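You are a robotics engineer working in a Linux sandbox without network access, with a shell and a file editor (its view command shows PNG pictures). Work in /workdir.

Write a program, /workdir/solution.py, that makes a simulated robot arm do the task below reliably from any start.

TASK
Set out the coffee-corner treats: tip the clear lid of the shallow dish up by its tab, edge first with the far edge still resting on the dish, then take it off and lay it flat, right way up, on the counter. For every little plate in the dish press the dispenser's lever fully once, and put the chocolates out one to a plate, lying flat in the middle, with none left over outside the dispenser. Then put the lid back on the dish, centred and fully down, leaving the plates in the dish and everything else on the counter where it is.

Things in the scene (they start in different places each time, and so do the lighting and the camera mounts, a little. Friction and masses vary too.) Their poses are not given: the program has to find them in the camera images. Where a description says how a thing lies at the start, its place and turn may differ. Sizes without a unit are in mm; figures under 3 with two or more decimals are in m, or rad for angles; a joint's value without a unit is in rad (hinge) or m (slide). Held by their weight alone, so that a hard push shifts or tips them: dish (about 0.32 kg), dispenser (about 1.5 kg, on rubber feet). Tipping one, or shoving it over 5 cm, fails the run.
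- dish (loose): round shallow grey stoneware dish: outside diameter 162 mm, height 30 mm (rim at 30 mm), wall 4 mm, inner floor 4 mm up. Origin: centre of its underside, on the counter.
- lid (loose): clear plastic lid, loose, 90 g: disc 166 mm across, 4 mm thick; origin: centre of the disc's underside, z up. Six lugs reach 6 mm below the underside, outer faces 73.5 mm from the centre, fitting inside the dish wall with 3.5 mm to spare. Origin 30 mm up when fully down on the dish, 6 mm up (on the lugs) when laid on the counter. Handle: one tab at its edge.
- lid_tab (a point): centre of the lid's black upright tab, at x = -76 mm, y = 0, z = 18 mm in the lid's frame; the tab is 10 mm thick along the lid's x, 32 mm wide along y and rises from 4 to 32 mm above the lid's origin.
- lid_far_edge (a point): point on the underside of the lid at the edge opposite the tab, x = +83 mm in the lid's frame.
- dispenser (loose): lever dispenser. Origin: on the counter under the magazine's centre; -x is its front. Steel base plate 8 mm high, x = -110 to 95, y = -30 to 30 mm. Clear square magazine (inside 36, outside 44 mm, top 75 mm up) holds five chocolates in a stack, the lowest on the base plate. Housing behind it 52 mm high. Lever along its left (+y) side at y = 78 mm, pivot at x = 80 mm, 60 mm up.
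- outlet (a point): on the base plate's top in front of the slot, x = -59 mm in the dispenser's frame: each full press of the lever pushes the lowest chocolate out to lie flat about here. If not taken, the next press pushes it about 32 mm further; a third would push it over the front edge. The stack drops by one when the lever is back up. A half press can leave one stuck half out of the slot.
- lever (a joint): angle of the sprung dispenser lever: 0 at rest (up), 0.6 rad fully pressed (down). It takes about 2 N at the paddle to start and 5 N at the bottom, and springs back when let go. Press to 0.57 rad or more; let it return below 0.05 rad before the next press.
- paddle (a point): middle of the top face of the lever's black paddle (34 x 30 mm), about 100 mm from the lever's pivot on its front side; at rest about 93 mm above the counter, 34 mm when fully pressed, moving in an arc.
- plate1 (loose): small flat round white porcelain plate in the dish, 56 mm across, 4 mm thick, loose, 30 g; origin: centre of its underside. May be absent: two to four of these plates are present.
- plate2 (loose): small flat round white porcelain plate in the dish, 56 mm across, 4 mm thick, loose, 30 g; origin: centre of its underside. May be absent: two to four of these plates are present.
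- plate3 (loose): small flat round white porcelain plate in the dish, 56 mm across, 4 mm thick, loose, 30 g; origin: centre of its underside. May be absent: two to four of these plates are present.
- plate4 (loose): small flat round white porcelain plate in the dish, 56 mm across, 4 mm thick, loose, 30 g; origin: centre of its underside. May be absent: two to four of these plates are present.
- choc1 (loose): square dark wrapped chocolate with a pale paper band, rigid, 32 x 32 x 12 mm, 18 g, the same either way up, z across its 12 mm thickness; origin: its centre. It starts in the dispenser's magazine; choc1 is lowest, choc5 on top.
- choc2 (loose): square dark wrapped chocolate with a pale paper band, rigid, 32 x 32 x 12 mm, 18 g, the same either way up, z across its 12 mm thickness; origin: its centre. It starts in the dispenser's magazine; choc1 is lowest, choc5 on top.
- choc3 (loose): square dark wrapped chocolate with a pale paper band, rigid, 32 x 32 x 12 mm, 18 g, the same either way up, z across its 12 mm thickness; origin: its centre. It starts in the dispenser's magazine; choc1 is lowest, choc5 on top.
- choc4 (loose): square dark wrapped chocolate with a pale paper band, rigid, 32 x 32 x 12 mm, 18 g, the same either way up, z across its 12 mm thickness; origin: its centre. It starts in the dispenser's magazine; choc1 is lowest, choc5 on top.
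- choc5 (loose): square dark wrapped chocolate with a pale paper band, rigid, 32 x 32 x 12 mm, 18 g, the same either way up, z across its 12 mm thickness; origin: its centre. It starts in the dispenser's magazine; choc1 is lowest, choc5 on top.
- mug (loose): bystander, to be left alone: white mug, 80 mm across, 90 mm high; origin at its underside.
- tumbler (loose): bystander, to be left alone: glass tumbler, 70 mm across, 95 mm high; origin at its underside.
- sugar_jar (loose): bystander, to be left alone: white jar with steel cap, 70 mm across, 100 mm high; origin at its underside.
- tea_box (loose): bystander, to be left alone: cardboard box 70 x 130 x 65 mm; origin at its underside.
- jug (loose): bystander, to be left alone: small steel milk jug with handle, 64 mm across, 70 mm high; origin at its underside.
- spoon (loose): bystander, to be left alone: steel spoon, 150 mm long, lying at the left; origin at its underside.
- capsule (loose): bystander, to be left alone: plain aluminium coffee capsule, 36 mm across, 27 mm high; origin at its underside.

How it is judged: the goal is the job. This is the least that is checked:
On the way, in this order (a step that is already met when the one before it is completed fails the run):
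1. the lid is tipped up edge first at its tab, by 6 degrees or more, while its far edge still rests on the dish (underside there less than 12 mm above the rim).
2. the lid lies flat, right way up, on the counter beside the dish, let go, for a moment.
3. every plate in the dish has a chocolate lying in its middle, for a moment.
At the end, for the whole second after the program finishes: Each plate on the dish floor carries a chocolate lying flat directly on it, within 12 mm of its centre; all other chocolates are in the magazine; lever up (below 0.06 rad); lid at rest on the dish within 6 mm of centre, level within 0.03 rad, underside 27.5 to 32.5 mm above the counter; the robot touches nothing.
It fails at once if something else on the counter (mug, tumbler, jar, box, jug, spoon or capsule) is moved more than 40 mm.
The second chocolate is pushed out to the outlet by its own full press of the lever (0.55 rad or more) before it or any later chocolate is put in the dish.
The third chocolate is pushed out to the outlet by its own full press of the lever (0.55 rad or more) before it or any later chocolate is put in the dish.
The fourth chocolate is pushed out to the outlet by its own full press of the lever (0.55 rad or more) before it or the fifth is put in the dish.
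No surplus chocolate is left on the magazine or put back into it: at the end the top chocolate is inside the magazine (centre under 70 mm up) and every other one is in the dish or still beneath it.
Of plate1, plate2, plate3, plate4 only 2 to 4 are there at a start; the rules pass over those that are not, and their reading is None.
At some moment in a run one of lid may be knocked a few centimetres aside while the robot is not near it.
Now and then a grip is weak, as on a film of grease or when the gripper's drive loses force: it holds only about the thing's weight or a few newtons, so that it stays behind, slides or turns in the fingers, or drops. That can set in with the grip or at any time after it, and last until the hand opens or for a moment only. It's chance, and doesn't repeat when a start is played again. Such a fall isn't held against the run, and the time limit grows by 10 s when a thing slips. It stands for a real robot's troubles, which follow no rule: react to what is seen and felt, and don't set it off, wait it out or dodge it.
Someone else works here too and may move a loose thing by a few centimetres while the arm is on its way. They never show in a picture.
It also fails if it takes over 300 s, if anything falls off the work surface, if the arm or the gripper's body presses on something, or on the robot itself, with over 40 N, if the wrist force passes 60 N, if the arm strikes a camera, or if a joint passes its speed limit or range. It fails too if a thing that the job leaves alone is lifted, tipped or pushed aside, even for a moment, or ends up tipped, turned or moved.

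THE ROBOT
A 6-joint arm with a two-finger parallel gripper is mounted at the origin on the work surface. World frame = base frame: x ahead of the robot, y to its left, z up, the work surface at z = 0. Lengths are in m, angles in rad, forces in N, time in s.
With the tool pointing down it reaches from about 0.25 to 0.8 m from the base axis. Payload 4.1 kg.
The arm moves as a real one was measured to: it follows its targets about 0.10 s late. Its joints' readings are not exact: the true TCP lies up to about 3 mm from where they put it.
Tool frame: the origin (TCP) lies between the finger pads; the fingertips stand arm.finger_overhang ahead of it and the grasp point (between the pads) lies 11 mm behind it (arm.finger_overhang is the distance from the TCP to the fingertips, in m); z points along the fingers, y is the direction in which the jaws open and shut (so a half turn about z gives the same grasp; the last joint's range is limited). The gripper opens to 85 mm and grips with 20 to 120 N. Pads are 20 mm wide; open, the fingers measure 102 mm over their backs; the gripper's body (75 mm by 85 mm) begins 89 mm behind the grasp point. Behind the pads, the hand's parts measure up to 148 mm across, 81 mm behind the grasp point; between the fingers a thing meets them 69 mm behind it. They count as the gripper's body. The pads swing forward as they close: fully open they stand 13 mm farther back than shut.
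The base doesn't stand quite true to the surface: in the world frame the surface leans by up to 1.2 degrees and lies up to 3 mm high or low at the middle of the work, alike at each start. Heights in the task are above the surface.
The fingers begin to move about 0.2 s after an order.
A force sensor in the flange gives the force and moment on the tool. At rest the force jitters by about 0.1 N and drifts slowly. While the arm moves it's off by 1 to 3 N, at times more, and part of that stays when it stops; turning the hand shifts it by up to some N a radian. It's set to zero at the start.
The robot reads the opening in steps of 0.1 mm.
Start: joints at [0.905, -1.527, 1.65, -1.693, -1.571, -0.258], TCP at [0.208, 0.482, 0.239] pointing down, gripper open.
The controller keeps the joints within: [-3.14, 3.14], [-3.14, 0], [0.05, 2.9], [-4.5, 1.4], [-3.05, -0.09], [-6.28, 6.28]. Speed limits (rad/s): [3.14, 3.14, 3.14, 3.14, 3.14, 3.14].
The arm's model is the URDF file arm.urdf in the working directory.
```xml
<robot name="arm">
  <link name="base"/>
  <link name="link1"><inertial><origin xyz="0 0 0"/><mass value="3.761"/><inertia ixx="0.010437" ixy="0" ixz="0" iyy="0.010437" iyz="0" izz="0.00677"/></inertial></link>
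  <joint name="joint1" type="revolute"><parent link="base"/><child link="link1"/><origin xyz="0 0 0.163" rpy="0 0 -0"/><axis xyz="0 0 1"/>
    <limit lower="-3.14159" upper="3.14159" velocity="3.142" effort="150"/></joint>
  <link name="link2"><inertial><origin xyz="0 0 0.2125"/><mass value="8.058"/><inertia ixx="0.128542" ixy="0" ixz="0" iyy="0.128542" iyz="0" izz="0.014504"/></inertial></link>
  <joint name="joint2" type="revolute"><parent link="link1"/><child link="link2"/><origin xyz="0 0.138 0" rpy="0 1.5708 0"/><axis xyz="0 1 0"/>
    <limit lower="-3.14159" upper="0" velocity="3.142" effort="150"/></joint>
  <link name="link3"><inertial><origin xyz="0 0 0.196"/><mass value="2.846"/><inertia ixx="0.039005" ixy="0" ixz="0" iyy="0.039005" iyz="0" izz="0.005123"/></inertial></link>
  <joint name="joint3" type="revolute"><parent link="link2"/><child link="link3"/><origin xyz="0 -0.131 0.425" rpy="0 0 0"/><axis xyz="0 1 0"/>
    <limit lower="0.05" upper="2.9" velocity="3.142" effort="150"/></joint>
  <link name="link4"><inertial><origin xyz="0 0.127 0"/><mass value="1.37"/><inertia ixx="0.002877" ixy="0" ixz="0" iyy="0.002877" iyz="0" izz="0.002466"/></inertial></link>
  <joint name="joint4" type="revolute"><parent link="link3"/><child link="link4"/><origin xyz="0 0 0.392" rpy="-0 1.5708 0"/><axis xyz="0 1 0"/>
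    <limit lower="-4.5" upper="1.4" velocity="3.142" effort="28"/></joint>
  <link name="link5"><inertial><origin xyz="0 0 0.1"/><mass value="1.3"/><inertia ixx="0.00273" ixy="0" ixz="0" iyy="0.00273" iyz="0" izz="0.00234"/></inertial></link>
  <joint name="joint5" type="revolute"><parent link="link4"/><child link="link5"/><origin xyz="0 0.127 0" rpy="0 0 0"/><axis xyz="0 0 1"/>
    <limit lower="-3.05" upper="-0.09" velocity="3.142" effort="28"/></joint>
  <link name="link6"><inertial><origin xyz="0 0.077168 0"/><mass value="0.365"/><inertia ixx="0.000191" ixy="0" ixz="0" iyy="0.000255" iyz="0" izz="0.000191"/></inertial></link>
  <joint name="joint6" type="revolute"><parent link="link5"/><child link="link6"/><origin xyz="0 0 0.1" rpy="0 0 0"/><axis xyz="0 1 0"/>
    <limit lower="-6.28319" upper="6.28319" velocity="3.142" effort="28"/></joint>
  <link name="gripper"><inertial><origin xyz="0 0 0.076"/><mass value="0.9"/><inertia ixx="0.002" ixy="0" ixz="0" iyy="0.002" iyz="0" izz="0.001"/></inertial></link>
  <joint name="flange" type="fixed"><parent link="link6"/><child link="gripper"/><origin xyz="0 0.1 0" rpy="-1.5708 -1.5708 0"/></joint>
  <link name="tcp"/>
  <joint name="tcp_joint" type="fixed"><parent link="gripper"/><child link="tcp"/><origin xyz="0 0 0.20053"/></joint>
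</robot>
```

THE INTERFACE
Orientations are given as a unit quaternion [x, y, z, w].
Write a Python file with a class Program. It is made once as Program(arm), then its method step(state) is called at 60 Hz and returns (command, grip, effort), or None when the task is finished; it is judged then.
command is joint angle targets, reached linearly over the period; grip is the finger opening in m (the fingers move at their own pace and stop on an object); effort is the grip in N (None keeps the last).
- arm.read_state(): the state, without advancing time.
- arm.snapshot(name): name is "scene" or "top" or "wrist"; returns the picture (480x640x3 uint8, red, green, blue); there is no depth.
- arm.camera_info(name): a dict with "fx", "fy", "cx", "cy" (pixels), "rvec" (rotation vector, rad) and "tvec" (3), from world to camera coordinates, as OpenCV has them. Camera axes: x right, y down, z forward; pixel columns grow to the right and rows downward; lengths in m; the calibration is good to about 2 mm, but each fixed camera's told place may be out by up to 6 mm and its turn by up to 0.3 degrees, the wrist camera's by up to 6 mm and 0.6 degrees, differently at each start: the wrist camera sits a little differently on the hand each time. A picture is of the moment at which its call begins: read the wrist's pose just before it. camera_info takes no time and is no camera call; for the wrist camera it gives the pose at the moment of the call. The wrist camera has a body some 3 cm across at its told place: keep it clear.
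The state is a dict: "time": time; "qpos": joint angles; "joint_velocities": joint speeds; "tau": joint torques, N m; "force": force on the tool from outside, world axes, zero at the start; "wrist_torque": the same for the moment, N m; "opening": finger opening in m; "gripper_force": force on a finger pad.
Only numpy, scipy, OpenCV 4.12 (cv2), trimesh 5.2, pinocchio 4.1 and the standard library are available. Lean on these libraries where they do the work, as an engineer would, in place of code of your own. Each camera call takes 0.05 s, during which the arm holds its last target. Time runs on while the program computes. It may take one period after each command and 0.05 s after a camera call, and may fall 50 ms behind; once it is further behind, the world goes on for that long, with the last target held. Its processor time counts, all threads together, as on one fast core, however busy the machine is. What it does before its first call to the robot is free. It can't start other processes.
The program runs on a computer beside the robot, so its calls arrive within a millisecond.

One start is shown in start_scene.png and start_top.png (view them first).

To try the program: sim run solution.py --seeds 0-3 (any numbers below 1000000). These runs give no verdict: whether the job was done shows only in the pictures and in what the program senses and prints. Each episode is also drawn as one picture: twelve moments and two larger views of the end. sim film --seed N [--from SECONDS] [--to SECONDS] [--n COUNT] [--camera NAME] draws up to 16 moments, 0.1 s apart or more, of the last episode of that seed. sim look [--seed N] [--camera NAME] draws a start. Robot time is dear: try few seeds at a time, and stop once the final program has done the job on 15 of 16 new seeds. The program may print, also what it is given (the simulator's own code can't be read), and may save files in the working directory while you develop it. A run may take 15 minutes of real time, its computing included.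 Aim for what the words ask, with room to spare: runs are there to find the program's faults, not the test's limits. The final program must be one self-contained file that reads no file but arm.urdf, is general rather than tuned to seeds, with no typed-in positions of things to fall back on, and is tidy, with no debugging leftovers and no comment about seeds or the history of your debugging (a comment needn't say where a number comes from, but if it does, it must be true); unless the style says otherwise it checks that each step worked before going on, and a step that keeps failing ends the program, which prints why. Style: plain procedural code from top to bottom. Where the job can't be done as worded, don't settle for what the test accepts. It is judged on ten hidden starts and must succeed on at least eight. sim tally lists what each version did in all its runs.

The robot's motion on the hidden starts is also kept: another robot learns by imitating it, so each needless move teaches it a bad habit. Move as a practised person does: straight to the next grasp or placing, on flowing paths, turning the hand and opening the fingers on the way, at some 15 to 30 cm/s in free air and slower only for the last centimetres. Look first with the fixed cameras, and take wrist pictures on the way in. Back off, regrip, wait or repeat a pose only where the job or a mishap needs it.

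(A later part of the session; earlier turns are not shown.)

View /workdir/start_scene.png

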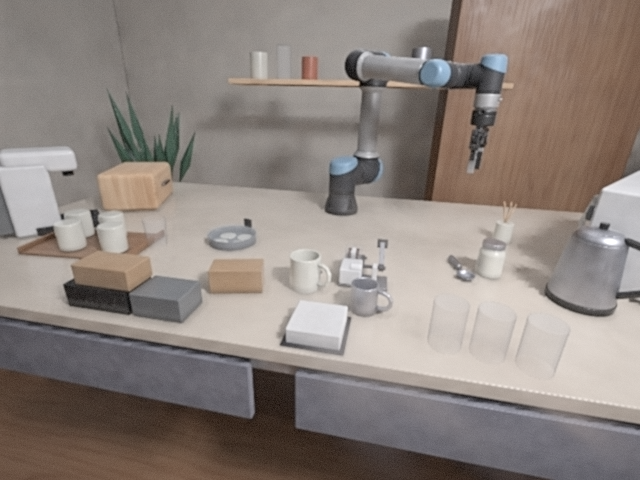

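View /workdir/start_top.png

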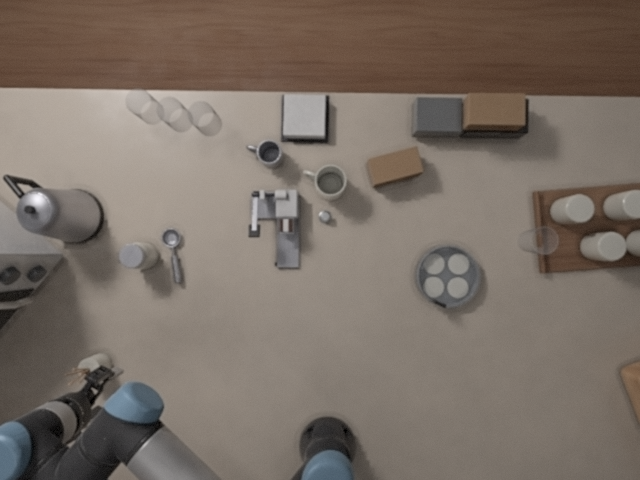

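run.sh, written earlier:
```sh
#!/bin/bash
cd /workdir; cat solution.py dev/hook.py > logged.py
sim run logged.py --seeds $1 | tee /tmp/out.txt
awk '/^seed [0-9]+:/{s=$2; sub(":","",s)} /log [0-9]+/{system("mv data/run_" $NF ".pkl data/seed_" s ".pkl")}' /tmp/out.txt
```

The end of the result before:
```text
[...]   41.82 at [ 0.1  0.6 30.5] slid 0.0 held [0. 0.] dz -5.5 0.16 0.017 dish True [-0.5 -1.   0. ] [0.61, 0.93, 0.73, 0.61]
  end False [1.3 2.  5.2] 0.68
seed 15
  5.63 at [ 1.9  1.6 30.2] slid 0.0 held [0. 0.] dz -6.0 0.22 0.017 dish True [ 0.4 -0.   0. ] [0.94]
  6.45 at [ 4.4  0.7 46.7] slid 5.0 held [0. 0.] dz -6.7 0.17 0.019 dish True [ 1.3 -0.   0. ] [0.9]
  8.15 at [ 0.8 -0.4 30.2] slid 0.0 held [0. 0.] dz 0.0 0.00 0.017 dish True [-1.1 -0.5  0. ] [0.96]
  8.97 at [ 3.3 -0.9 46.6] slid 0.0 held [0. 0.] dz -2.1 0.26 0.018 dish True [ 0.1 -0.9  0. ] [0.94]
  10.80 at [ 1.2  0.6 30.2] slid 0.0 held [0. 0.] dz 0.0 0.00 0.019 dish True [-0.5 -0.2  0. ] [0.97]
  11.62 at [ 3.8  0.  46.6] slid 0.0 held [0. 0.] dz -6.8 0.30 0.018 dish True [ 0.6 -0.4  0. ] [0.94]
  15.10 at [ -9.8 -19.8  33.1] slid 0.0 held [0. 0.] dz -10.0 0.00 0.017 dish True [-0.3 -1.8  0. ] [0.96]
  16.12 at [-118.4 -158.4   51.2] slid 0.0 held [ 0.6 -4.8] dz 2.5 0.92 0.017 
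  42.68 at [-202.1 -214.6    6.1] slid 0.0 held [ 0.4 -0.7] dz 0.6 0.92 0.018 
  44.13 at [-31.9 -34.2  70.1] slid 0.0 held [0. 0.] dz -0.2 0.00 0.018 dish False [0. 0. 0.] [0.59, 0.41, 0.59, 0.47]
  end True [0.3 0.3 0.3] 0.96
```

```bash
cd /workdir/dev && cat > e1.py <<'E'
from ed import *
rep('agreement < (0.5 if covered else 0.65)','agreement < 0.5')
done()
E
python e1.py; ./run.sh 5,9,11,12; python t17.py 5 9 11 12
```

```text
seed 5: ran (45.53 s)
  peaks (forces smoothed over 0.04 s; joint_speed as a share of its limit): {'wrist_N': 13.88, 'joint_speed': 0.48}; upsets: ['lid knocked at 24.4 s']
  printed:
    log 331438048839
    done: 3 plates served
seed 9: ran (32.58 s)
  peaks (forces smoothed over 0.04 s; joint_speed as a share of its limit): {'wrist_N': 13.39, 'joint_speed': 0.5}
  printed:
    log 331346509439
    done: 2 plates served
seed 11: ran (31.2 s)
  peaks (forces smoothed over 0.04 s; joint_speed as a share of its limit): {'wrist_N': 14.12, 'joint_speed': 0.51}
  printed:
    log 331534080693
    done: 2 plates served
seed 12: ran (51.07 s)
  peaks (forces smoothed over 0.04 s; joint_speed as a share of its limit): {'wrist_N': 14.38, 'joint_speed': 0.57}; upsets: ['lid knocked at 12.0 s']
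  printed:
    log 332253065865
    done: 4 plates served
seed 5 drawn, picture: /workdir/pics/film_44_5.png
seed 9 drawn, picture: /workdir/pics/film_44_9.png
seed 11 drawn, picture: /workdir/pics/film_44_11.png
seed 12 drawn, picture: /workdir/pics/film_44_12.png
4 run
seed 5
  4.18 at [ 1.6 -0.4 30.1] slid 0.0 held [0. 0.] dz 0.0 0.00 0.022 dish True [0.1 0.  0. ] [0.91]
  5.00 at [ 4.1 -1.1 46.7] slid 0.0 held [0. 0.] dz -8.0 0.25 0.020 dish True [ 1.5 -0.3  0. ] [0.93]
  6.33 at [-184.8   55.    78.9] slid 0.0 held [0.5 0.8] dz -1.5 0.95 0.023 
  41.17 at [-149.2   91.4    6.1] slid 0.0 held [ 0.5 -0.8] dz -0.3 0.97 0.020 
  42.18 at [-40.2  24.5  70.1] slid 0.0 held [0.4 0.6] dz -0.8 0.95 0.023 dish True [2.2 0.1 0. ] [0.9]
  42.57 at [-0.5  0.1 54.8] slid 0.0 held [0. 0.] dz -0.1 0.51 0.024 dish True [-1.3 -0.2  0. ] [0.83]
  end True [0.  0.3 0.5] 1.0
seed 9
  4.15 at [ 0.3 -1.4 30.2] slid 0.0 held [0. 0.] dz -5.2 0.00 0.019 dish True [ 0.7 -1.   0. ] [0.7, 0.91, 0.72, 0.7]
  4.97 at [ 2.9 -2.2 46.6] slid 0.0 held [0. 0.] dz -3.6 0.10 0.017 dish True [ 0.7 -0.7  0. ] [0.87]
  6.30 at [-181.4   68.8   79. ] slid 0.0 held [0.6 1. ] dz -0.9 0.94 0.018 
  28.07 at [-205.3   73.9    6.2] slid 0.0 held [0.6 0.4] dz 0.3 0.91 0.018 
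  29.25 at [-41.7  14.9  70.1] slid 0.0 held [0.5 1.1] dz -0.1 0.89 0.018 dish True [1.3 1.  0. ] [0.9]
  29.63 at [-0.4  0.  54.8] slid 0.0 held [0. 0.] dz 0.1 0.48 0.018 dish True [-1.9  0.1  0. ] [0.89]
  end True [-0.   0.6  1. ] 1.0
seed 11
  3.07 at [ 1.1 -0.1 30.1] slid 0.0 held [0. 0.] dz -3.4 0.00 0.025 dish True [ 0.4 -1.5  0. ] [0.65, 0.83, 0.65, 0.65]
  3.88 at [ 3.7 -2.5 46.7] slid 0.0 held [0. 0.] dz -3.1 0.00 0.025 dish True [ 1.3 -1.3  0. ] [0.98]
  5.37 at [   7.1 -214.7   84.2] slid 0.0 held [0.2 0.9] dz 0.4 0.95 0.024 
  26.62 at [   6.7 -233.5    6.1] slid 14.0 held [0. 0.] dz 0.8 0.40 0.025 
  27.83 at [  1.5 -46.2  70.1] slid 0.0 held [0. 0.] dz 1.0 0.23 0.019 dish True [2.1 2.4 0. ] [0.82]
  28.22 at [-0.4 -0.6 54.8] slid 0.0 held [0.3 0.6] dz 0.7 0.67 0.019 dish True [-0.1 -1.5  0. ] [0.86]
  end True [0.4 0.8 1.3] 0.91
seed 12
  4.10 at [ 0.8 -0.8 30.2] slid 0.0 held [0. 0.] dz 0.8 0.36 0.022 dish True [-0.3 -0.   0. ] [0.91]
  4.92 at [ 3.4 -1.5 46.7] slid 0.0 held [0. 0.] dz -3.2 0.35 0.021 dish True [ 0.9 -0.4  0. ] [0.94]
  6.27 at [-191.6   47.8   78.6] slid 0.0 held [0.5 0.8] dz -0.1 0.93 0.021 
  46.53 at [-210.8   79.6    6.2] slid 0.0 held [0.6 0.3] dz 0.7 0.96 0.020 
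  47.73 at [-43.6  16.5  70.1] slid 0.0 held [0.6 0.7] dz -0.2 0.90 0.020 dish True [ 1.9 -0.9  0. ] [0.91]
  48.12 at [-0.4  0.3 54.8] slid 0.0 held [-0.1  0.1] dz -0.3 0.69 0.021 dish True [-0.8 -0.3  0. ] [0.83]
  end True [-0.3  0.   0.2] 0.97
```

```bash
cd /workdir/dev && cat > t18.py <<'E'
from replay import *
out=[]
for seed,t in [(5,42.57),(9,29.63),(11,28.22),(11,26.62)]:
    P=pictures(load(seed));so.set_up_arm(Arm({'state':P[0][0][4]}))
    p=min(P,key=lambda p:abs(p[0][4]['time']-t))[0]
    robot.arm=Arm({'state':p[4],p[1]:p[2:4]});robot.camera_fix=p[6];vars(scene).update(copy.deepcopy(p[7]));robot.held=so.SimpleNamespace(**copy.deepcopy(p[5]));robot.held.solid=so.TAB;v=so.take_picture('wrist')
    FITS.clear();so.check_slide(v);print(FITS[-1][3]);so.see_dish(v,.02);so.see_held_lid(v)
    c=cv2.cvtColor(np.clip(100+(v.cool-scene.counter_cool)*1300,0,255).astype('u1'),cv2.COLOR_GRAY2RGB)
    out+=[overlay(p[2],FITS,1.5,FITS[-1][0].seen)[:,300:],cv2.resize(c,None,fx=1.5,fy=1.5)[:,300:]]
save('m.png',cv2.resize(mosaic(out[::2]+out[1::2],4),None,fx=.8,fy=.8))
E
python t18.py
```

View /workdir/pics/m.png

```text
(array([0.    , 0.    , 0.0013, 0.    , 0.    , 0.    ]), np.float64(0.8333333333333334))
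(array([ 0.    ,  0.    , -0.0002,  0.    ,  0.    ,  0.    ]), np.float64(1.0))
(array([ 0.    ,  0.    , -0.0002,  0.    ,  0.    ,  0.    ]), np.float64(1.0))
(array([ 0.   ,  0.   , -0.014,  0.   ,  0.   ,  0.   ]), np.float64(1.0))
```

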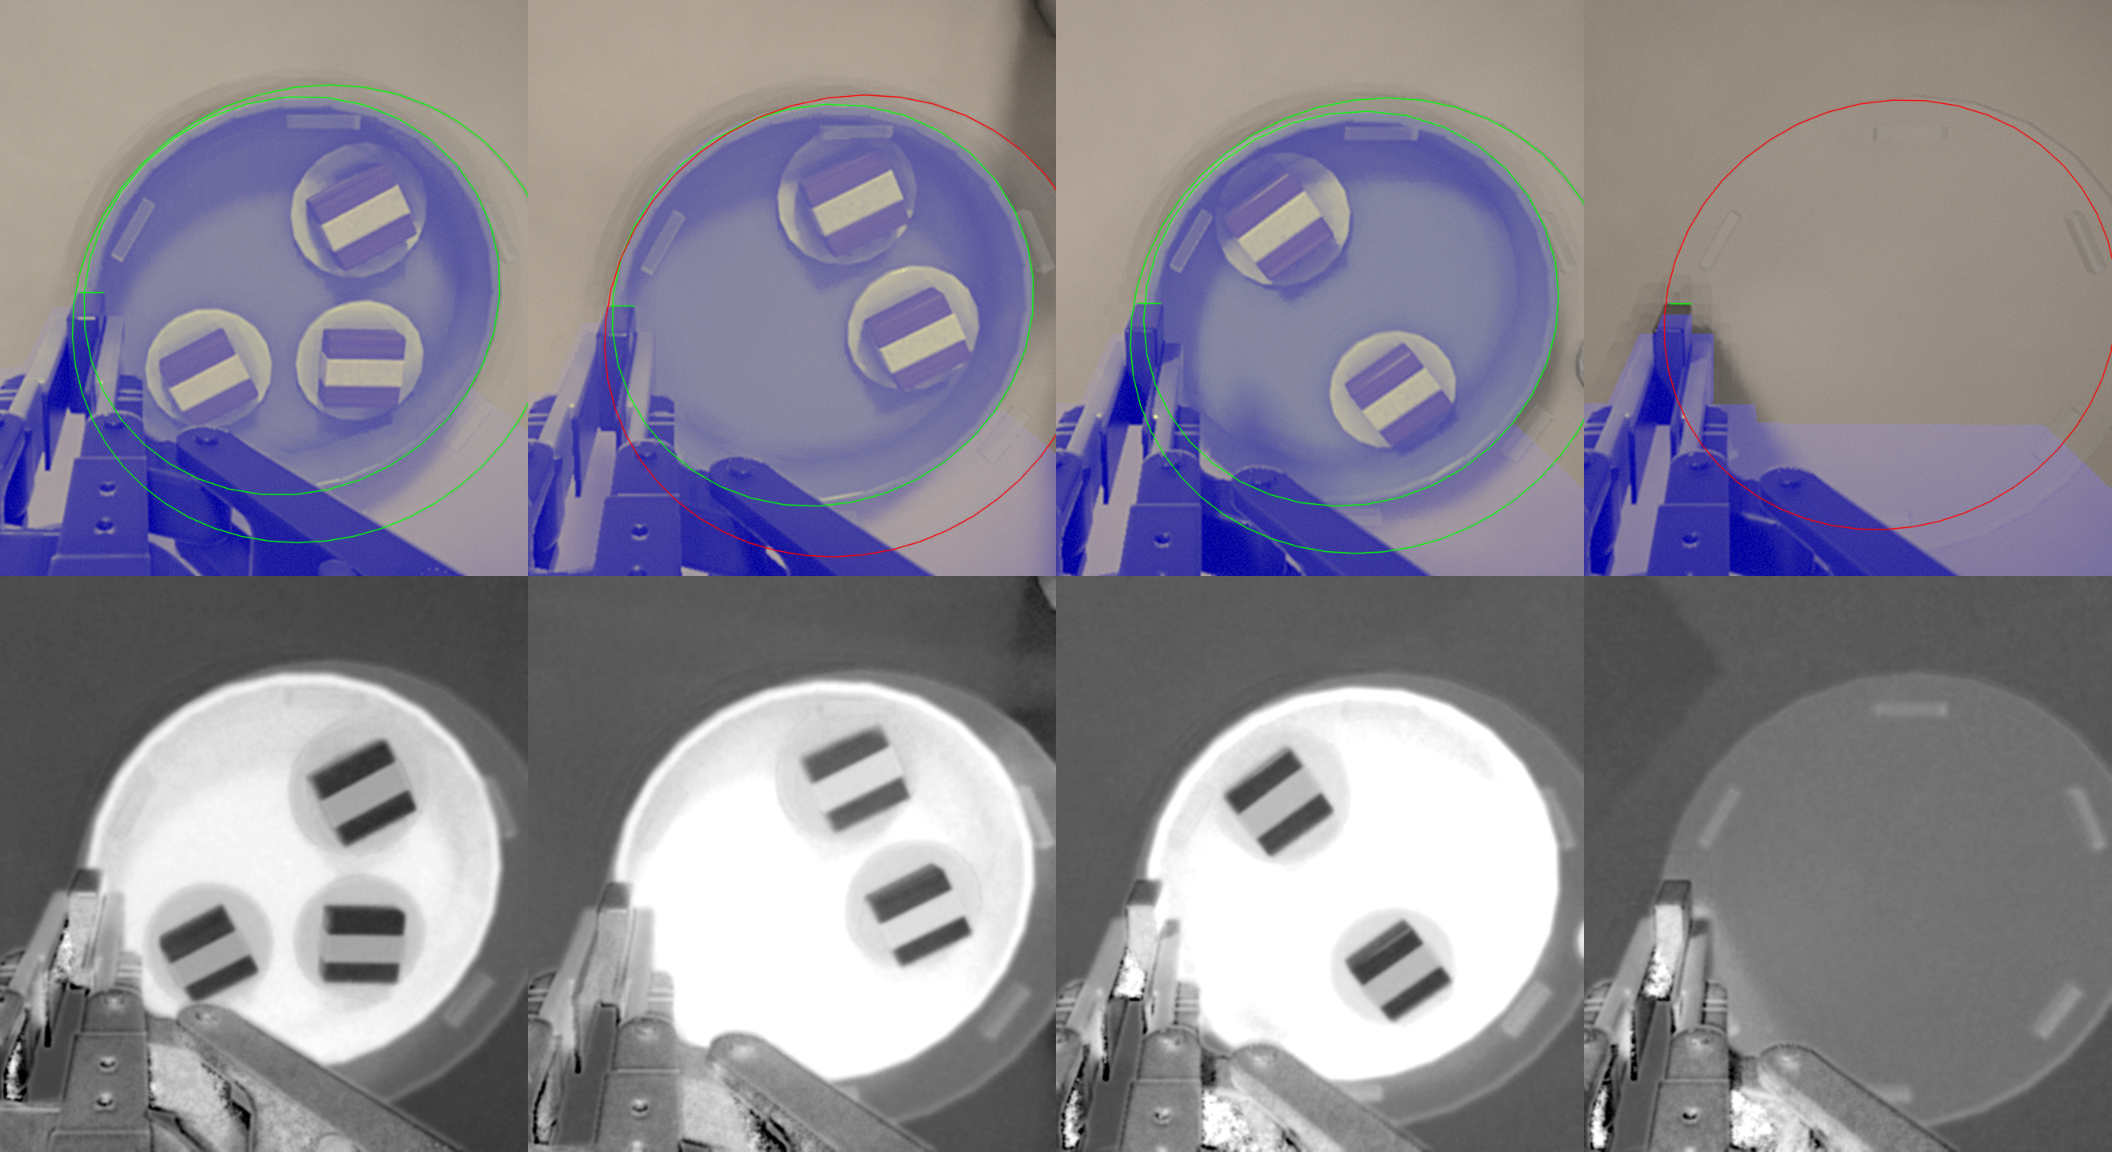

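```bash
cd /workdir/dev && cat > e1.py <<'E'
from ed import *
between('def see_held_lid','def lid_is_seated','''def see_slide(view):
    """Note how far the held lid has slid down the fingers."""
    slid = -tab_shift(view, axis=2, around=-0.01)
    robot.held.slid = slid if slid > 0.0015 else 0.0


def see_held_lid(view):
    """Find how the lid really sits in the fingers, by its faintly tinted edge where that is clear of the dish."""
    see_slide(view)
    hand = pose_of(view.hand, robot.goal[5])
    view = hiding(view, [placed(scene.dish, DISH * [1.02, 1.02, 1])])
    guess = compose(compose(hand, robot.held.in_hand), make_pose(x=TAB_X, z=-robot.held.slid))
    outlines = [(cv2.GaussianBlur(view.cool, (0, 0), 1), 0.003, silhouette(view, LID_FROM_TAB, guess))]
    tab, agreement = fit_edges(view, outlines, guess, [0.001, 0.0001, 0.003, 0, 0, 0.05], (16, 8, 4, 2))
    if agreement > 0.65:
        robot.held.in_hand[[0, 1, 5]] = relative(hand, compose(tab, make_pose(x=-TAB_X)))[[0, 1, 5]]


''')
between('def check_slide','def tip_lid','')
rep('    check_slide((yield from glance()))','    see_slide((yield from glance()))')
rep('''        check_slide(view)
        found = not onto_dish or see_dish(view)
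        see_held_lid(view)
        return found
''','''        see_held_lid(view)
        return not onto_dish or see_dish(view)
''')
rep('approach(aim, see, above=0.04))','approach(aim, see, above=0.04, see_early=see_held_lid if onto_dish else None))')
rep('def approach(aim, see, above, look_early=False):','def approach(aim, see, above, see_early=None):')
rep('''    if look_early and time_left() > 1.0:
        yield from arrive(early=0.75)
        see((yield from glance()))''','''    if see_early and time_left() > 0.9:
        yield from arrive(early=0.75)
        see_early((yield from glance()))''')
rep('above=0.05, look_early=True','above=0.05, see_early=see_lid_and_dish')
done()
E
python e1.py; sed -i 's/so.check_slide/so.see_slide/' t17.py t18.py;  ./run.sh 13,14,16,17; python t17.py 13 14 16 17
```

```text
seed 13: ran (49.92 s)
  peaks (forces smoothed over 0.04 s; joint_speed as a share of its limit): {'wrist_N': 14.0, 'joint_speed': 0.52}
  printed:
    log 722764166210
    done: 4 plates served
seed 14: ran (42.2 s)
  peaks (forces smoothed over 0.04 s; joint_speed as a share of its limit): {'wrist_N': 13.95, 'joint_speed': 0.34}; upsets: ['lid knocked at 23.0 s']
  printed:
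    log 723030346854
    done: 3 plates served
seed 16: ran (49.14 s, 0.06 s of it while the program computed)
  peaks (forces smoothed over 0.04 s; joint_speed as a share of its limit): {'wrist_N': 13.98, 'joint_speed': 0.53}
  printed:
    log 722834027122
    done: 4 plates served
seed 17: ran (33.38 s, 0.05 s of it while the program computed)
  peaks (forces smoothed over 0.04 s; joint_speed as a share of its limit): {'wrist_N': 14.23, 'joint_speed': 0.44}; upsets: ['lid knocked at 24.0 s']
  printed:
    log 722957246270
    done: 2 plates served
seed 13 drawn, picture: /workdir/pics/film_48_13.png
seed 14 drawn, picture: /workdir/pics/film_48_14.png
seed 16 drawn, picture: /workdir/pics/film_48_16.png
seed 17 drawn, picture: /workdir/pics/film_48_17.png
4 run
seed 13
  3.92 at [ 1.1 -0.2 30.1] slid 0.0 held [0. 0.] dz 1.8 0.00 0.021 dish True [ 0.4 -0.7  0. ] [0.77, 0.82, 0.75, 0.78]
  4.73 at [ 3.7 -1.4 46.7] slid 0.0 held [0. 0.] dz 1.4 0.54 0.021 dish True [ 1.2 -0.4  0. ] [0.96]
  6.10 at [-192.8   60.6   78.6] slid 2.3 held [0.5 1.3] dz 1.5 0.92 0.025 
  45.38 at [-213.8   67.1    6.1] slid 0.0 held [0.6 0.1] dz 0.8 0.88 0.024 
  46.13 at [-162.6   50.8   70.1] slid 0.0 held [0.5 0.9] dz -0.2 0.90 0.031 
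  46.58 at [-43.1  13.9  70. ] slid 0.0 held [-0.  0.] dz 0.5 0.88 0.027 dish True [0.8 0.2 0. ] [0.95]
  46.97 at [-0.4 -0.  54.8] slid 0.0 held [0. 0.] dz 0.5 0.43 0.026 dish True [-1.  -0.4  0. ] [0.85]
  end True [0.1 0.7 1. ] 1.0
seed 14
  4.37 at [ 0.3  1.4 30.1] slid 0.0 held [0. 0.] dz 0.0 0.00 0.019 dish True [0.3 1.4 0. ] [0.62, 0.34, 0.45, 0.61]
  5.18 at [ 2.9  2.9 46.6] slid 0.0 held [0. 0.] dz 0.7 0.00 0.017 dish True [0.8 1.  0. ] [0.74, 0.7, 0.74, 0.74]
  6.52 at [ 11.9 204.3  78.7] slid 0.0 held [ 0.7 -0.5] dz 2.7 0.72 0.017 
  37.80 at [-10.1 186.6   6.1] slid 0.0 held [0.7 1.1] dz 2.6 0.71 0.023 
  38.42 at [ -8.8 166.1  68.2] slid 0.0 held [0. 0.] dz 2.6 0.58 0.024 
  38.87 at [-2.6 46.8 70.1] slid 0.0 held [0. 0.] dz 0.9 0.00 0.016 dish True [1.2 1.1 0. ] [0.97]
  39.25 at [-0.2  0.1 54.8] slid 0.0 held [0. 0.] dz 1.3 0.00 0.014 dish True [-0.5  1.   0. ] [0.88]
  end True [ 0.2 -1.5 -0.2] 0.95
seed 16
  4.22 at [ 0.7 -0.4 30.2] slid 0.0 held [0. 0.] dz -4.6 0.29 0.022 dish True [-0.4  0.3  0. ] [0.8, 0.79, 0.83, 0.8]
  5.04 at [ 3.3 -0.7 46.7] slid 0.0 held [0. 0.] dz 1.0 0.59 0.023 dish True [0.8 0.2 0. ] [0.94]
  6.41 at [-167.6  115.3   78.6] slid 0.0 held [0.5 0.7] dz 0.5 0.90 0.024 
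  44.31 at [-185.1  125.4    6.1] slid 0.0 held [0.5 0.4] dz 1.4 0.91 0.019 
  45.06 at [-140.7   95.2   70.2] slid 0.0 held [0.5 0.8] dz 1.1 0.94 0.019 
  45.51 at [-37.   25.4  70.1] slid 0.0 held [0.  0.1] dz 0.5 0.94 0.022 dish True [1.8 0.3 0. ] [0.99]
  45.89 at [-0.5  0.1 54.8] slid 0.0 held [0. 0.] dz -0.0 0.48 0.017 dish True [-1. -0.  0.] [0.9]
  end True [-0.1 -0.   0.6] 0.96
seed 17
  2.87 at [-0.8 -1.7 30.2] slid 0.0 held [0. 0.] dz 1.8 0.00 0.018 dish True [-0.8 -0.7  0. ] [0.88]
  3.68 at [ 1.7 -3.1 46.7] slid 0.0 held [0. 0.] dz 2.3 0.54 0.019 dish True [ 0.1 -1.   0. ] [0.95]
  5.02 at [  15.1 -204.3   78.6] slid 3.5 held [0.2 1.2] dz 3.2 0.94 0.019 
  28.63 at [   8.9 -276.     6.1] slid 0.0 held [ 0.3 -0.7] dz 1.9 0.99 0.020 
  29.57 at [   5.7 -172.9   70.2] slid 0.0 held [0.5 0.8] dz 0.7 0.86 0.030 
  30.02 at [  1.4 -47.2  70.1] slid 0.0 held [0. 0.] dz 1.2 0.15 0.018 dish True [1.1 0.5 0. ] [0.95]
  30.40 at [-0.2 -0.3 54.8] slid 0.0 held [0. 0.] dz 1.3 0.54 0.019 dish True [-0.1 -0.5  0. ] [0.83]
  end True [0.1 0.4 0.5] 0.93
```

```bash
cd /workdir/dev && cat > t18.py <<'E'
from replay import *
out=[]
a=sys.argv[1:]
for seed,t in zip(a[::2],map(float,a[1::2])):
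    P=pictures(load(seed));so.set_up_arm(Arm({'state':P[0][0][4]}))
    p=min(P,key=lambda p:abs(p[0][4]['time']-t))[0]
    robot.arm=Arm({'state':p[4],p[1]:p[2:4]});robot.camera_fix=p[6];vars(scene).update(copy.deepcopy(p[7]));robot.held=so.SimpleNamespace(**copy.deepcopy(p[5]));robot.held.solid=so.TAB;v=so.take_picture('wrist')
    FITS.clear()
    if so.apart(v.hand[:3,3],scene.dish)<.15: so.see_dish(v,.02)
    so.see_held_lid(v)
    c=cv2.cvtColor(np.clip(100+(v.cool-scene.counter_cool)*1300,0,255).astype('u1'),cv2.COLOR_GRAY2RGB)
    out+=[overlay(p[2],FITS,1,FITS[-1][0].seen),c]
save('m.png',mosaic(out[::2]+out[1::2],len(a)//2))
E
python t18.py 14 4.37 14 38.42 14 39.25
```

View /workdir/pics/m.png

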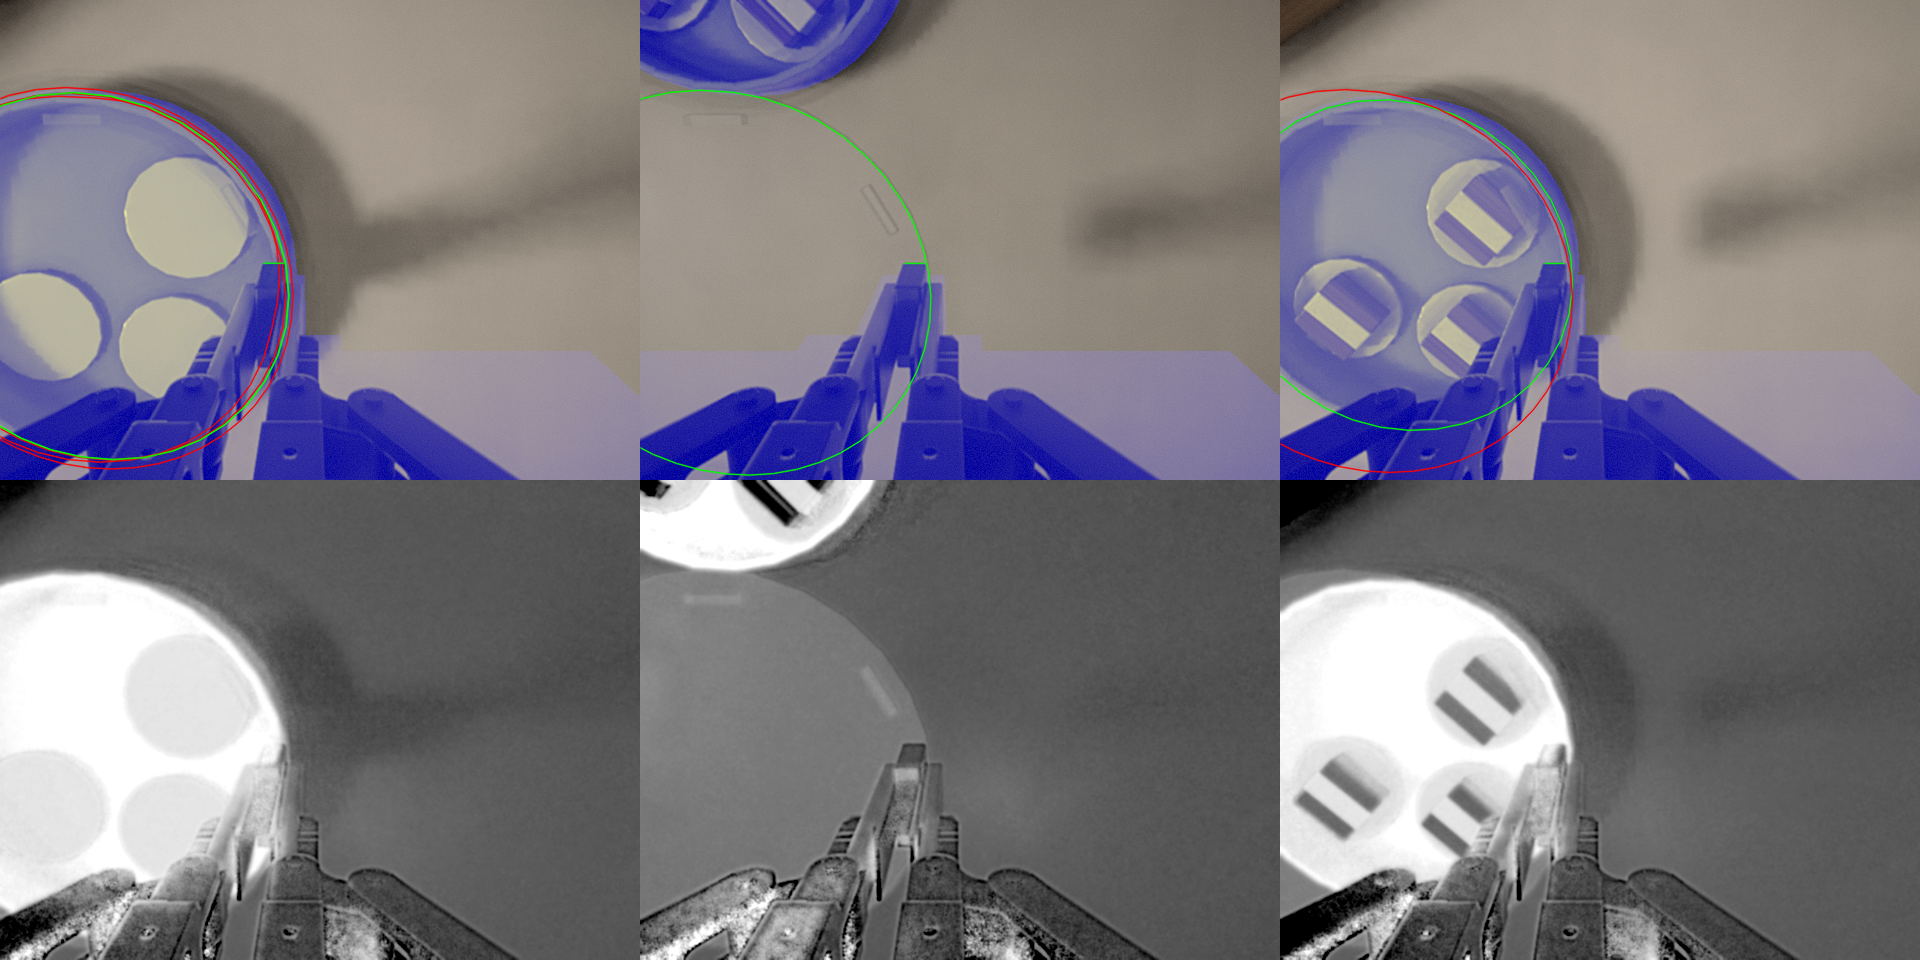

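```bash
cd /workdir/dev && sed -i 's/held {so.relative(b,robot.held.in_hand)\[:2\]\*1e3}/held {so.relative(so.compose(FITS[-1][2],so.make_pose(.076)),so.compose(FITS[-1][3][0],so.make_pose(.076)))[:2]*1e3}/' t17.py; python t17.py 5 9 11 12 13 14 16 17 | awk '$1>10 || $1=="end" || $1=="seed"' | cut -c1-120
```

```text
seed 5
  41.17 at [-149.2   91.4    6.1] slid 0.0 held [ 0.5 -0.8] dz -0.2 0.97 0.015 
  42.18 at [-40.2  24.5  70.1] slid 0.0 held [0.4 0.6] dz -0.8 0.95 0.019 dish True [2.2 0.1 0. ] [0.9]
  42.57 at [-0.5  0.1 54.8] slid 0.0 held [-0.3 -0. ] dz 0.1 0.48 0.022 dish True [-1.3 -0.2  0. ] [0.83]
  end True [0.  0.3 0.5] 1.0
seed 9
  28.07 at [-205.3   73.9    6.2] slid 0.0 held [0.6 0.4] dz 0.3 0.91 0.016 
  29.25 at [-41.7  14.9  70.1] slid 0.0 held [0.5 1.1] dz 0.1 0.89 0.013 dish True [1.3 1.  0. ] [0.9]
  29.63 at [-0.4  0.  54.8] slid 0.0 held [-0.4  0.1] dz 1.3 0.42 0.013 dish True [-1.9  0.1  0. ] [0.89]
  end True [-0.   0.6  1. ] 1.0
seed 11
  26.62 at [   6.7 -233.5    6.1] slid 14.0 held [0.7 4.8] dz 0.8 0.40 0.024 
  27.83 at [  1.5 -46.2  70.1] slid 0.0 held [0.2 0.6] dz 1.0 0.22 0.021 dish True [2.1 2.4 0. ] [0.82]
  28.22 at [-0.4 -0.6 54.8] slid 0.0 held [0.1 0.7] dz 0.7 0.65 0.022 dish True [-0.1 -1.5  0. ] [0.86]
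  end True [0.4 0.8 1.3] 0.91
seed 12
  46.53 at [-210.8   79.6    6.2] slid 0.0 held [0.6 0.3] dz 0.7 0.96 0.023 
  47.73 at [-43.6  16.5  70.1] slid 0.0 held [0.6 0.7] dz -0.1 0.87 0.019 dish True [ 1.9 -0.9  0. ] [0.91]
  48.12 at [-0.4  0.3 54.8] slid 0.0 held [-0.2  0.1] dz -0.2 0.57 0.020 dish True [-0.8 -0.3  0. ] [0.83]
  end True [-0.3  0.   0.2] 0.97
seed 13
  45.38 at [-213.8   67.1    6.1] slid 0.0 held [0.6 0.1] dz 0.8 0.88 0.020 
  46.13 at [-162.6   50.8   70.1] slid 0.0 held [0.5 0.9] dz -0.2 0.90 0.020 
  46.58 at [-43.1  13.9  70. ] slid 0.0 held [-0.  0.] dz 0.5 0.88 0.020 dish True [0.8 0.2 0. ] [0.95]
  46.97 at [-0.4 -0.  54.8] slid 0.0 held [-0.2  0.1] dz 0.5 0.43 0.020 dish True [-1.  -0.4  0. ] [0.85]
  end True [0.1 0.7 1. ] 1.0
seed 14
  37.80 at [-10.1 186.6   6.1] slid 0.0 held [0.7 1.1] dz 2.6 0.71 0.024 
  38.42 at [ -8.8 166.1  68.2] slid 0.0 held [ 0.7 -0.3] dz 2.6 0.58 0.023 
  38.87 at [-2.6 46.8 70.1] slid 0.0 held [0.1 1.5] dz 0.9 0.00 0.024 dish True [1.2 1.1 0. ] [0.97]
  39.25 at [-0.2  0.1 54.8] slid 0.0 held [ 0.1 -0.6] dz 1.3 0.00 0.023 dish True [-0.5  1.   0. ] [0.88]
  end True [ 0.2 -1.5 -0.2] 0.95
seed 16
  44.31 at [-185.1  125.4    6.1] slid 0.0 held [0.5 0.4] dz 1.4 0.91 0.014 
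  45.06 at [-140.7   95.2   70.2] slid 0.0 held [0.5 0.8] dz 1.1 0.94 0.015 
  45.51 at [-37.   25.4  70.1] slid 0.0 held [0.  0.1] dz 0.5 0.94 0.013 dish True [1.8 0.3 0. ] [0.99]
  45.89 at [-0.5  0.1 54.8] slid 0.0 held [-0.3 -0. ] dz -0.0 0.48 0.014 dish True [-1. -0.  0.] [0.9]
  end True [-0.1 -0.   0.6] 0.96
seed 17
  28.63 at [   8.9 -276.     6.1] slid 0.0 held [ 0.3 -0.7] dz 1.9 0.99 0.022 
  29.57 at [   5.7 -172.9   70.2] slid 0.0 held [0.5 0.8] dz 0.7 0.86 0.020 
  30.02 at [  1.4 -47.2  70.1] slid 0.0 held [-0.  -0.3] dz 1.2 0.15 0.015 dish True [1.1 0.5 0. ] [0.95]
  30.40 at [-0.2 -0.3 54.8] slid 0.0 held [-0.1 -0.3] dz 1.3 0.54 0.014 dish True [-0.1 -0.5  0. ] [0.83]
  end True [0.1 0.4 0.5] 0.93
```

```bash
cd /workdir/dev && cat > e1.py <<'E'
from ed import *
rep('    if agreement > 0.65:\n        robot.held.in_hand','    if agreement > 0.5:\n        robot.held.in_hand')
rep('if apart(scene.lid, scene.dish) < 0.02:','if apart(scene.lid, scene.dish) < DISH_RADIUS:')
done()
E
python e1.py; python plot.py 17 0 17 17 17 34; cd ..; sim film --seed 17 --from 2.8 --to 4.6 --n 12
```

View /workdir/pics/m.png

```text
picture: /workdir/pics/part_2_17.png
```

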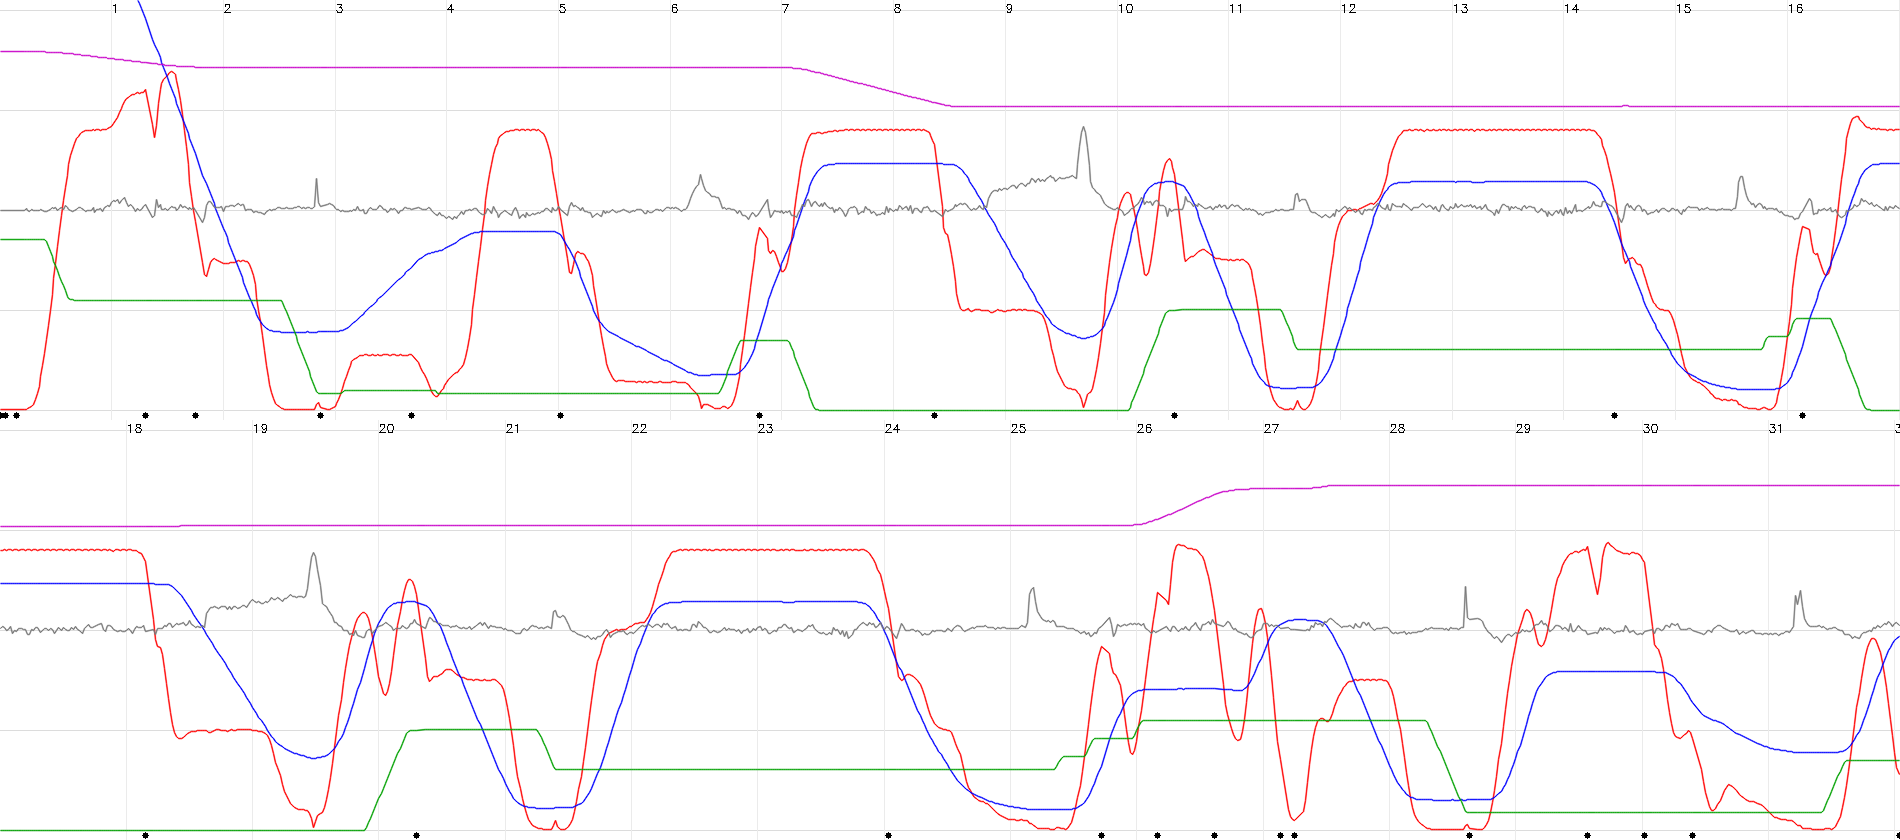

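View /workdir/pics/part_2_17.png

```bash
cd /workdir/dev && python show.py 17 25.5 28.7
```

View /workdir/pics/w0.png

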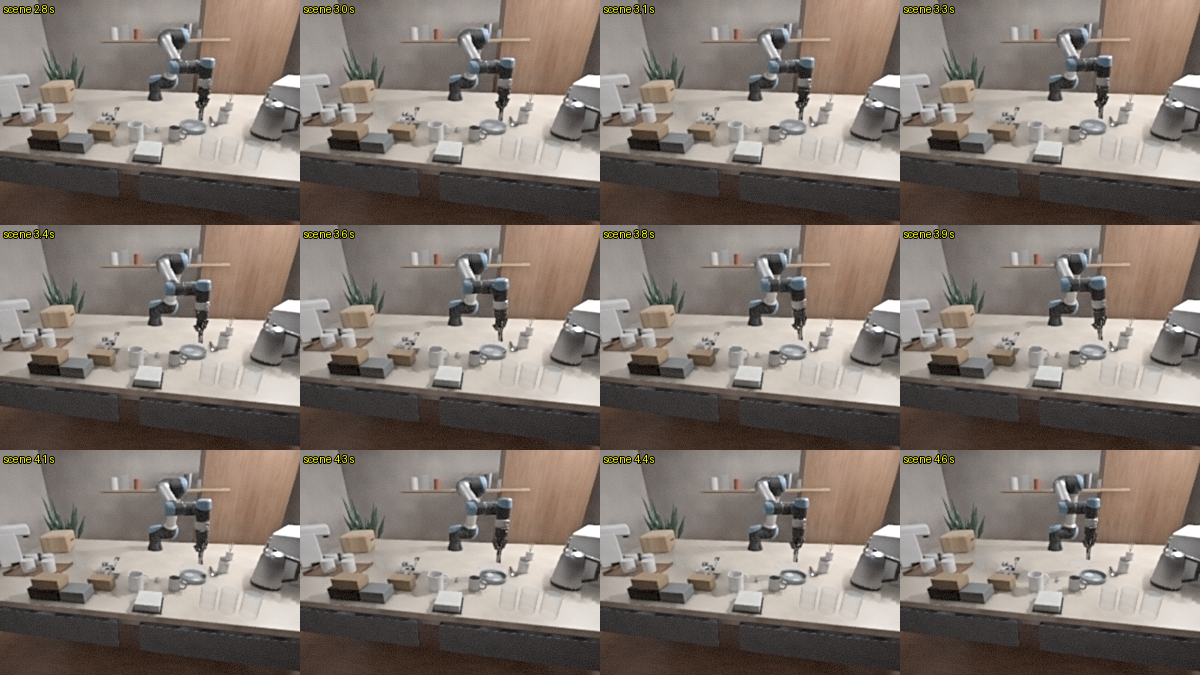

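```text
       see_choc [0.5463 0.2837 0.0127 0.     0.     0.0959] 0.84
       see_choc [0.5464 0.2837 0.0128 0.     0.     0.0967] 0.81
25.72 <put_choc (np.True_, array([0.5476, 0.2835, 0.0703, 0.    , 0.    , 0.0836]))
       see_lid [ 0.3999  0.1795  0.006   0.      0.     -0.7483] 0.0
       see_lid [ 0.3999  0.1795  0.006   0.      0.     -0.7483] 0.0
       see_lid [ 0.3999  0.1795  0.006   0.      0.     -0.7483] 0.0
       see_lid [ 0.3999  0.1795  0.006   0.      0.     -0.7483] 0.0
       see_lid [ 0.3999  0.1795  0.006   0.      0.     -0.7483] 0.0
       see_lid [ 0.3999  0.1795  0.006   0.      0.     -0.7483] 0.0
       see_lid [ 0.3999  0.1795  0.006   0.      0.     -0.7483] 0.0
       see_lid [ 0.3999  0.1795  0.006   0.      0.     -0.7483] 0.0
       see_lid [ 0.3629  0.1307  0.0059  0.      0.     -0.6737] 1.0
       see_lid [ 0.363   0.1307  0.0059  0.      0.     -0.6741] 1.0
27.32 <approach (True, array([0.363 , 0.1307, 0.105 , 0.    , 0.    , 0.8967]))
28.63 <grasp (True, array([0.363 , 0.1307, 0.015 , 0.    , 0.    , 0.8967]))
       tab_shift [-0.0012  0.      0.      0.      0.      0.    ] 1.0
28.63 <grip_lid (None, array([0.363 , 0.1307, 0.015 , 0.    , 0.    , 0.8967]))
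```

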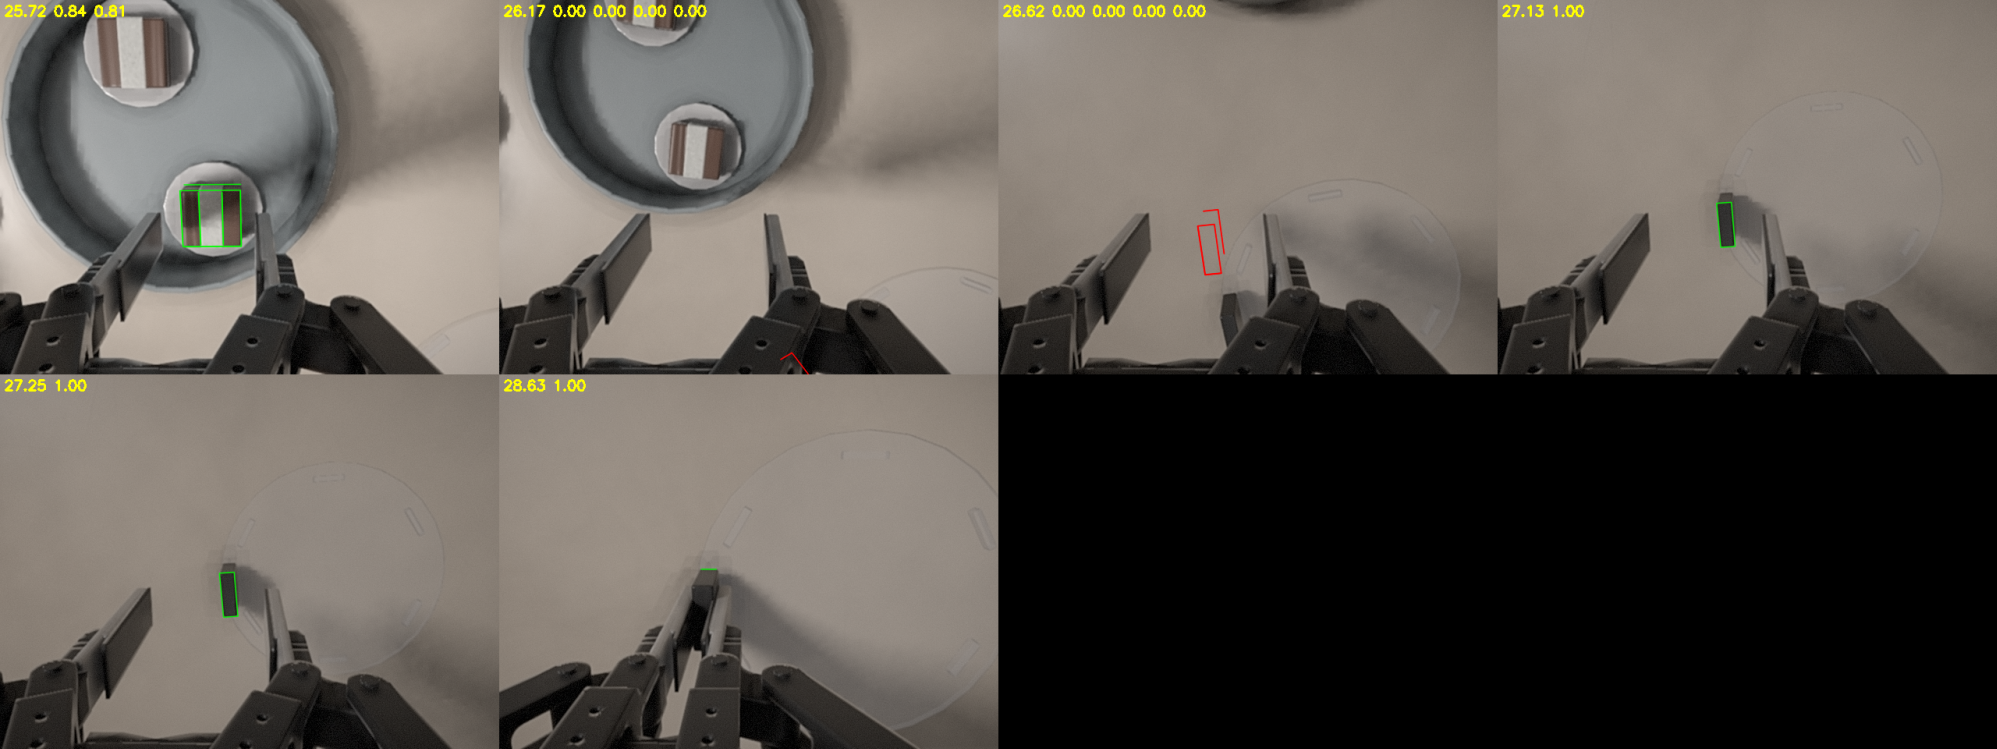

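```bash
cd /workdir/dev && cat > t19.py <<'E'
from show import *
import os
for seed in range(24):
    if not os.path.exists(f'/workdir/data/seed_{seed}.pkl'): continue
    R=[r for r in load(seed) if r[0]=='ev'];o={}
    for a,b in zip(R,R[1:]):
        if a[2]=='>touch_down': h=a[3][0]
        if b[2]=='<touch_down': o.setdefault(round(float(h),3),[]).append(None if b[3][0] is None else round(float(b[3][0]-h)*1e3,1))
    print(seed,o)
E
python t19.py; python -m pyflakes ../solution.py; awk 'length>120{print FILENAME": "FNR": "length}' ../solution.py
```

```text
0 {0.015: [0.5], 0.036: [-0.2, -0.3, -0.2], 0.011: [-0.8, -0.8, -0.7], 0.039: [-0.5]}
1 {0.015: [0.1], 0.036: [-0.9, -1.2, -0.9, -0.9], 0.011: [0.3, None, 0.3, 0.3], 0.039: [-0.0]}
2 {0.015: [0.2], 0.036: [0.1, 0.1, 0.1, 0.1], 0.011: [-0.8, -0.7, -0.7, -0.6], 0.039: [-0.1]}
3 {0.015: [-0.0], 0.036: [-0.6, -0.8, -0.9, -0.9], 0.011: [0.2, 0.2, 0.1, 0.2], 0.039: [-0.0]}
4 {0.015: [0.2], 0.036: [0.0, -0.3, -0.3], 0.011: [-0.5, -0.5, -2.4], 0.039: [-0.1]}
5 {0.015: [0.1], 0.036: [-0.7, -0.7, -0.4], 0.011: [0.3, 0.3, 0.4], 0.039: [0.0]}
6 {0.015: [0.2], 0.036: [-0.1, -0.1, -0.1], 0.011: [-0.5, -0.5, -0.5], 0.039: [-0.0]}
7 {0.015: [0.0], 0.036: [-0.6, -1.0, -1.0, -1.0], 0.011: [0.2, 0.1, 0.2, 2.3], 0.039: [-0.2]}
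8 {}
9 {0.015: [-0.0], 0.036: [-0.1, -0.5], 0.011: [0.5, 0.4], 0.039: [0.1]}
10 {0.015: [0.4], 0.036: [-0.0, -0.3], 0.011: [-0.0, -0.0], 0.039: [5.9]}
11 {0.015: [0.3], 0.036: [0.4, 0.1], 0.011: [-0.5, -0.3], 0.039: [-0.2]}
12 {0.015: [-0.0], 0.036: [-0.5, -0.9, -0.6, -0.6], 0.011: [0.3, 0.2, None, 0.2], 0.039: [0.1]}
13 {0.015: [2.8], 0.036: [-0.4, -0.4, -0.4, -0.1], 0.011: [0.3, 0.3, 0.3, 0.2], 0.039: [0.1]}
14 {0.015: [-0.1], 0.036: [-0.2, -0.5, -0.5], 0.011: [None, None, 0.2], 0.039: [0.1]}
15 {0.015: [None], 0.036: [0.4, -0.6], 0.011: [-0.6, -0.5], 0.039: [-0.4]}
16 {0.015: [0.1], 0.036: [-0.1, -0.2, -0.2, -0.2], 0.011: [0.0, 0.1, 0.0, 0.0], 0.039: [None]}
17 {0.015: [2.6], 0.036: [0.2, 0.1], 0.011: [-0.6, -0.7], 0.039: [-0.2]}
../solution.py: 402: 123
../solution.py: 509: 123
../solution.py: 533: 123
../solution.py: 791: 121
```

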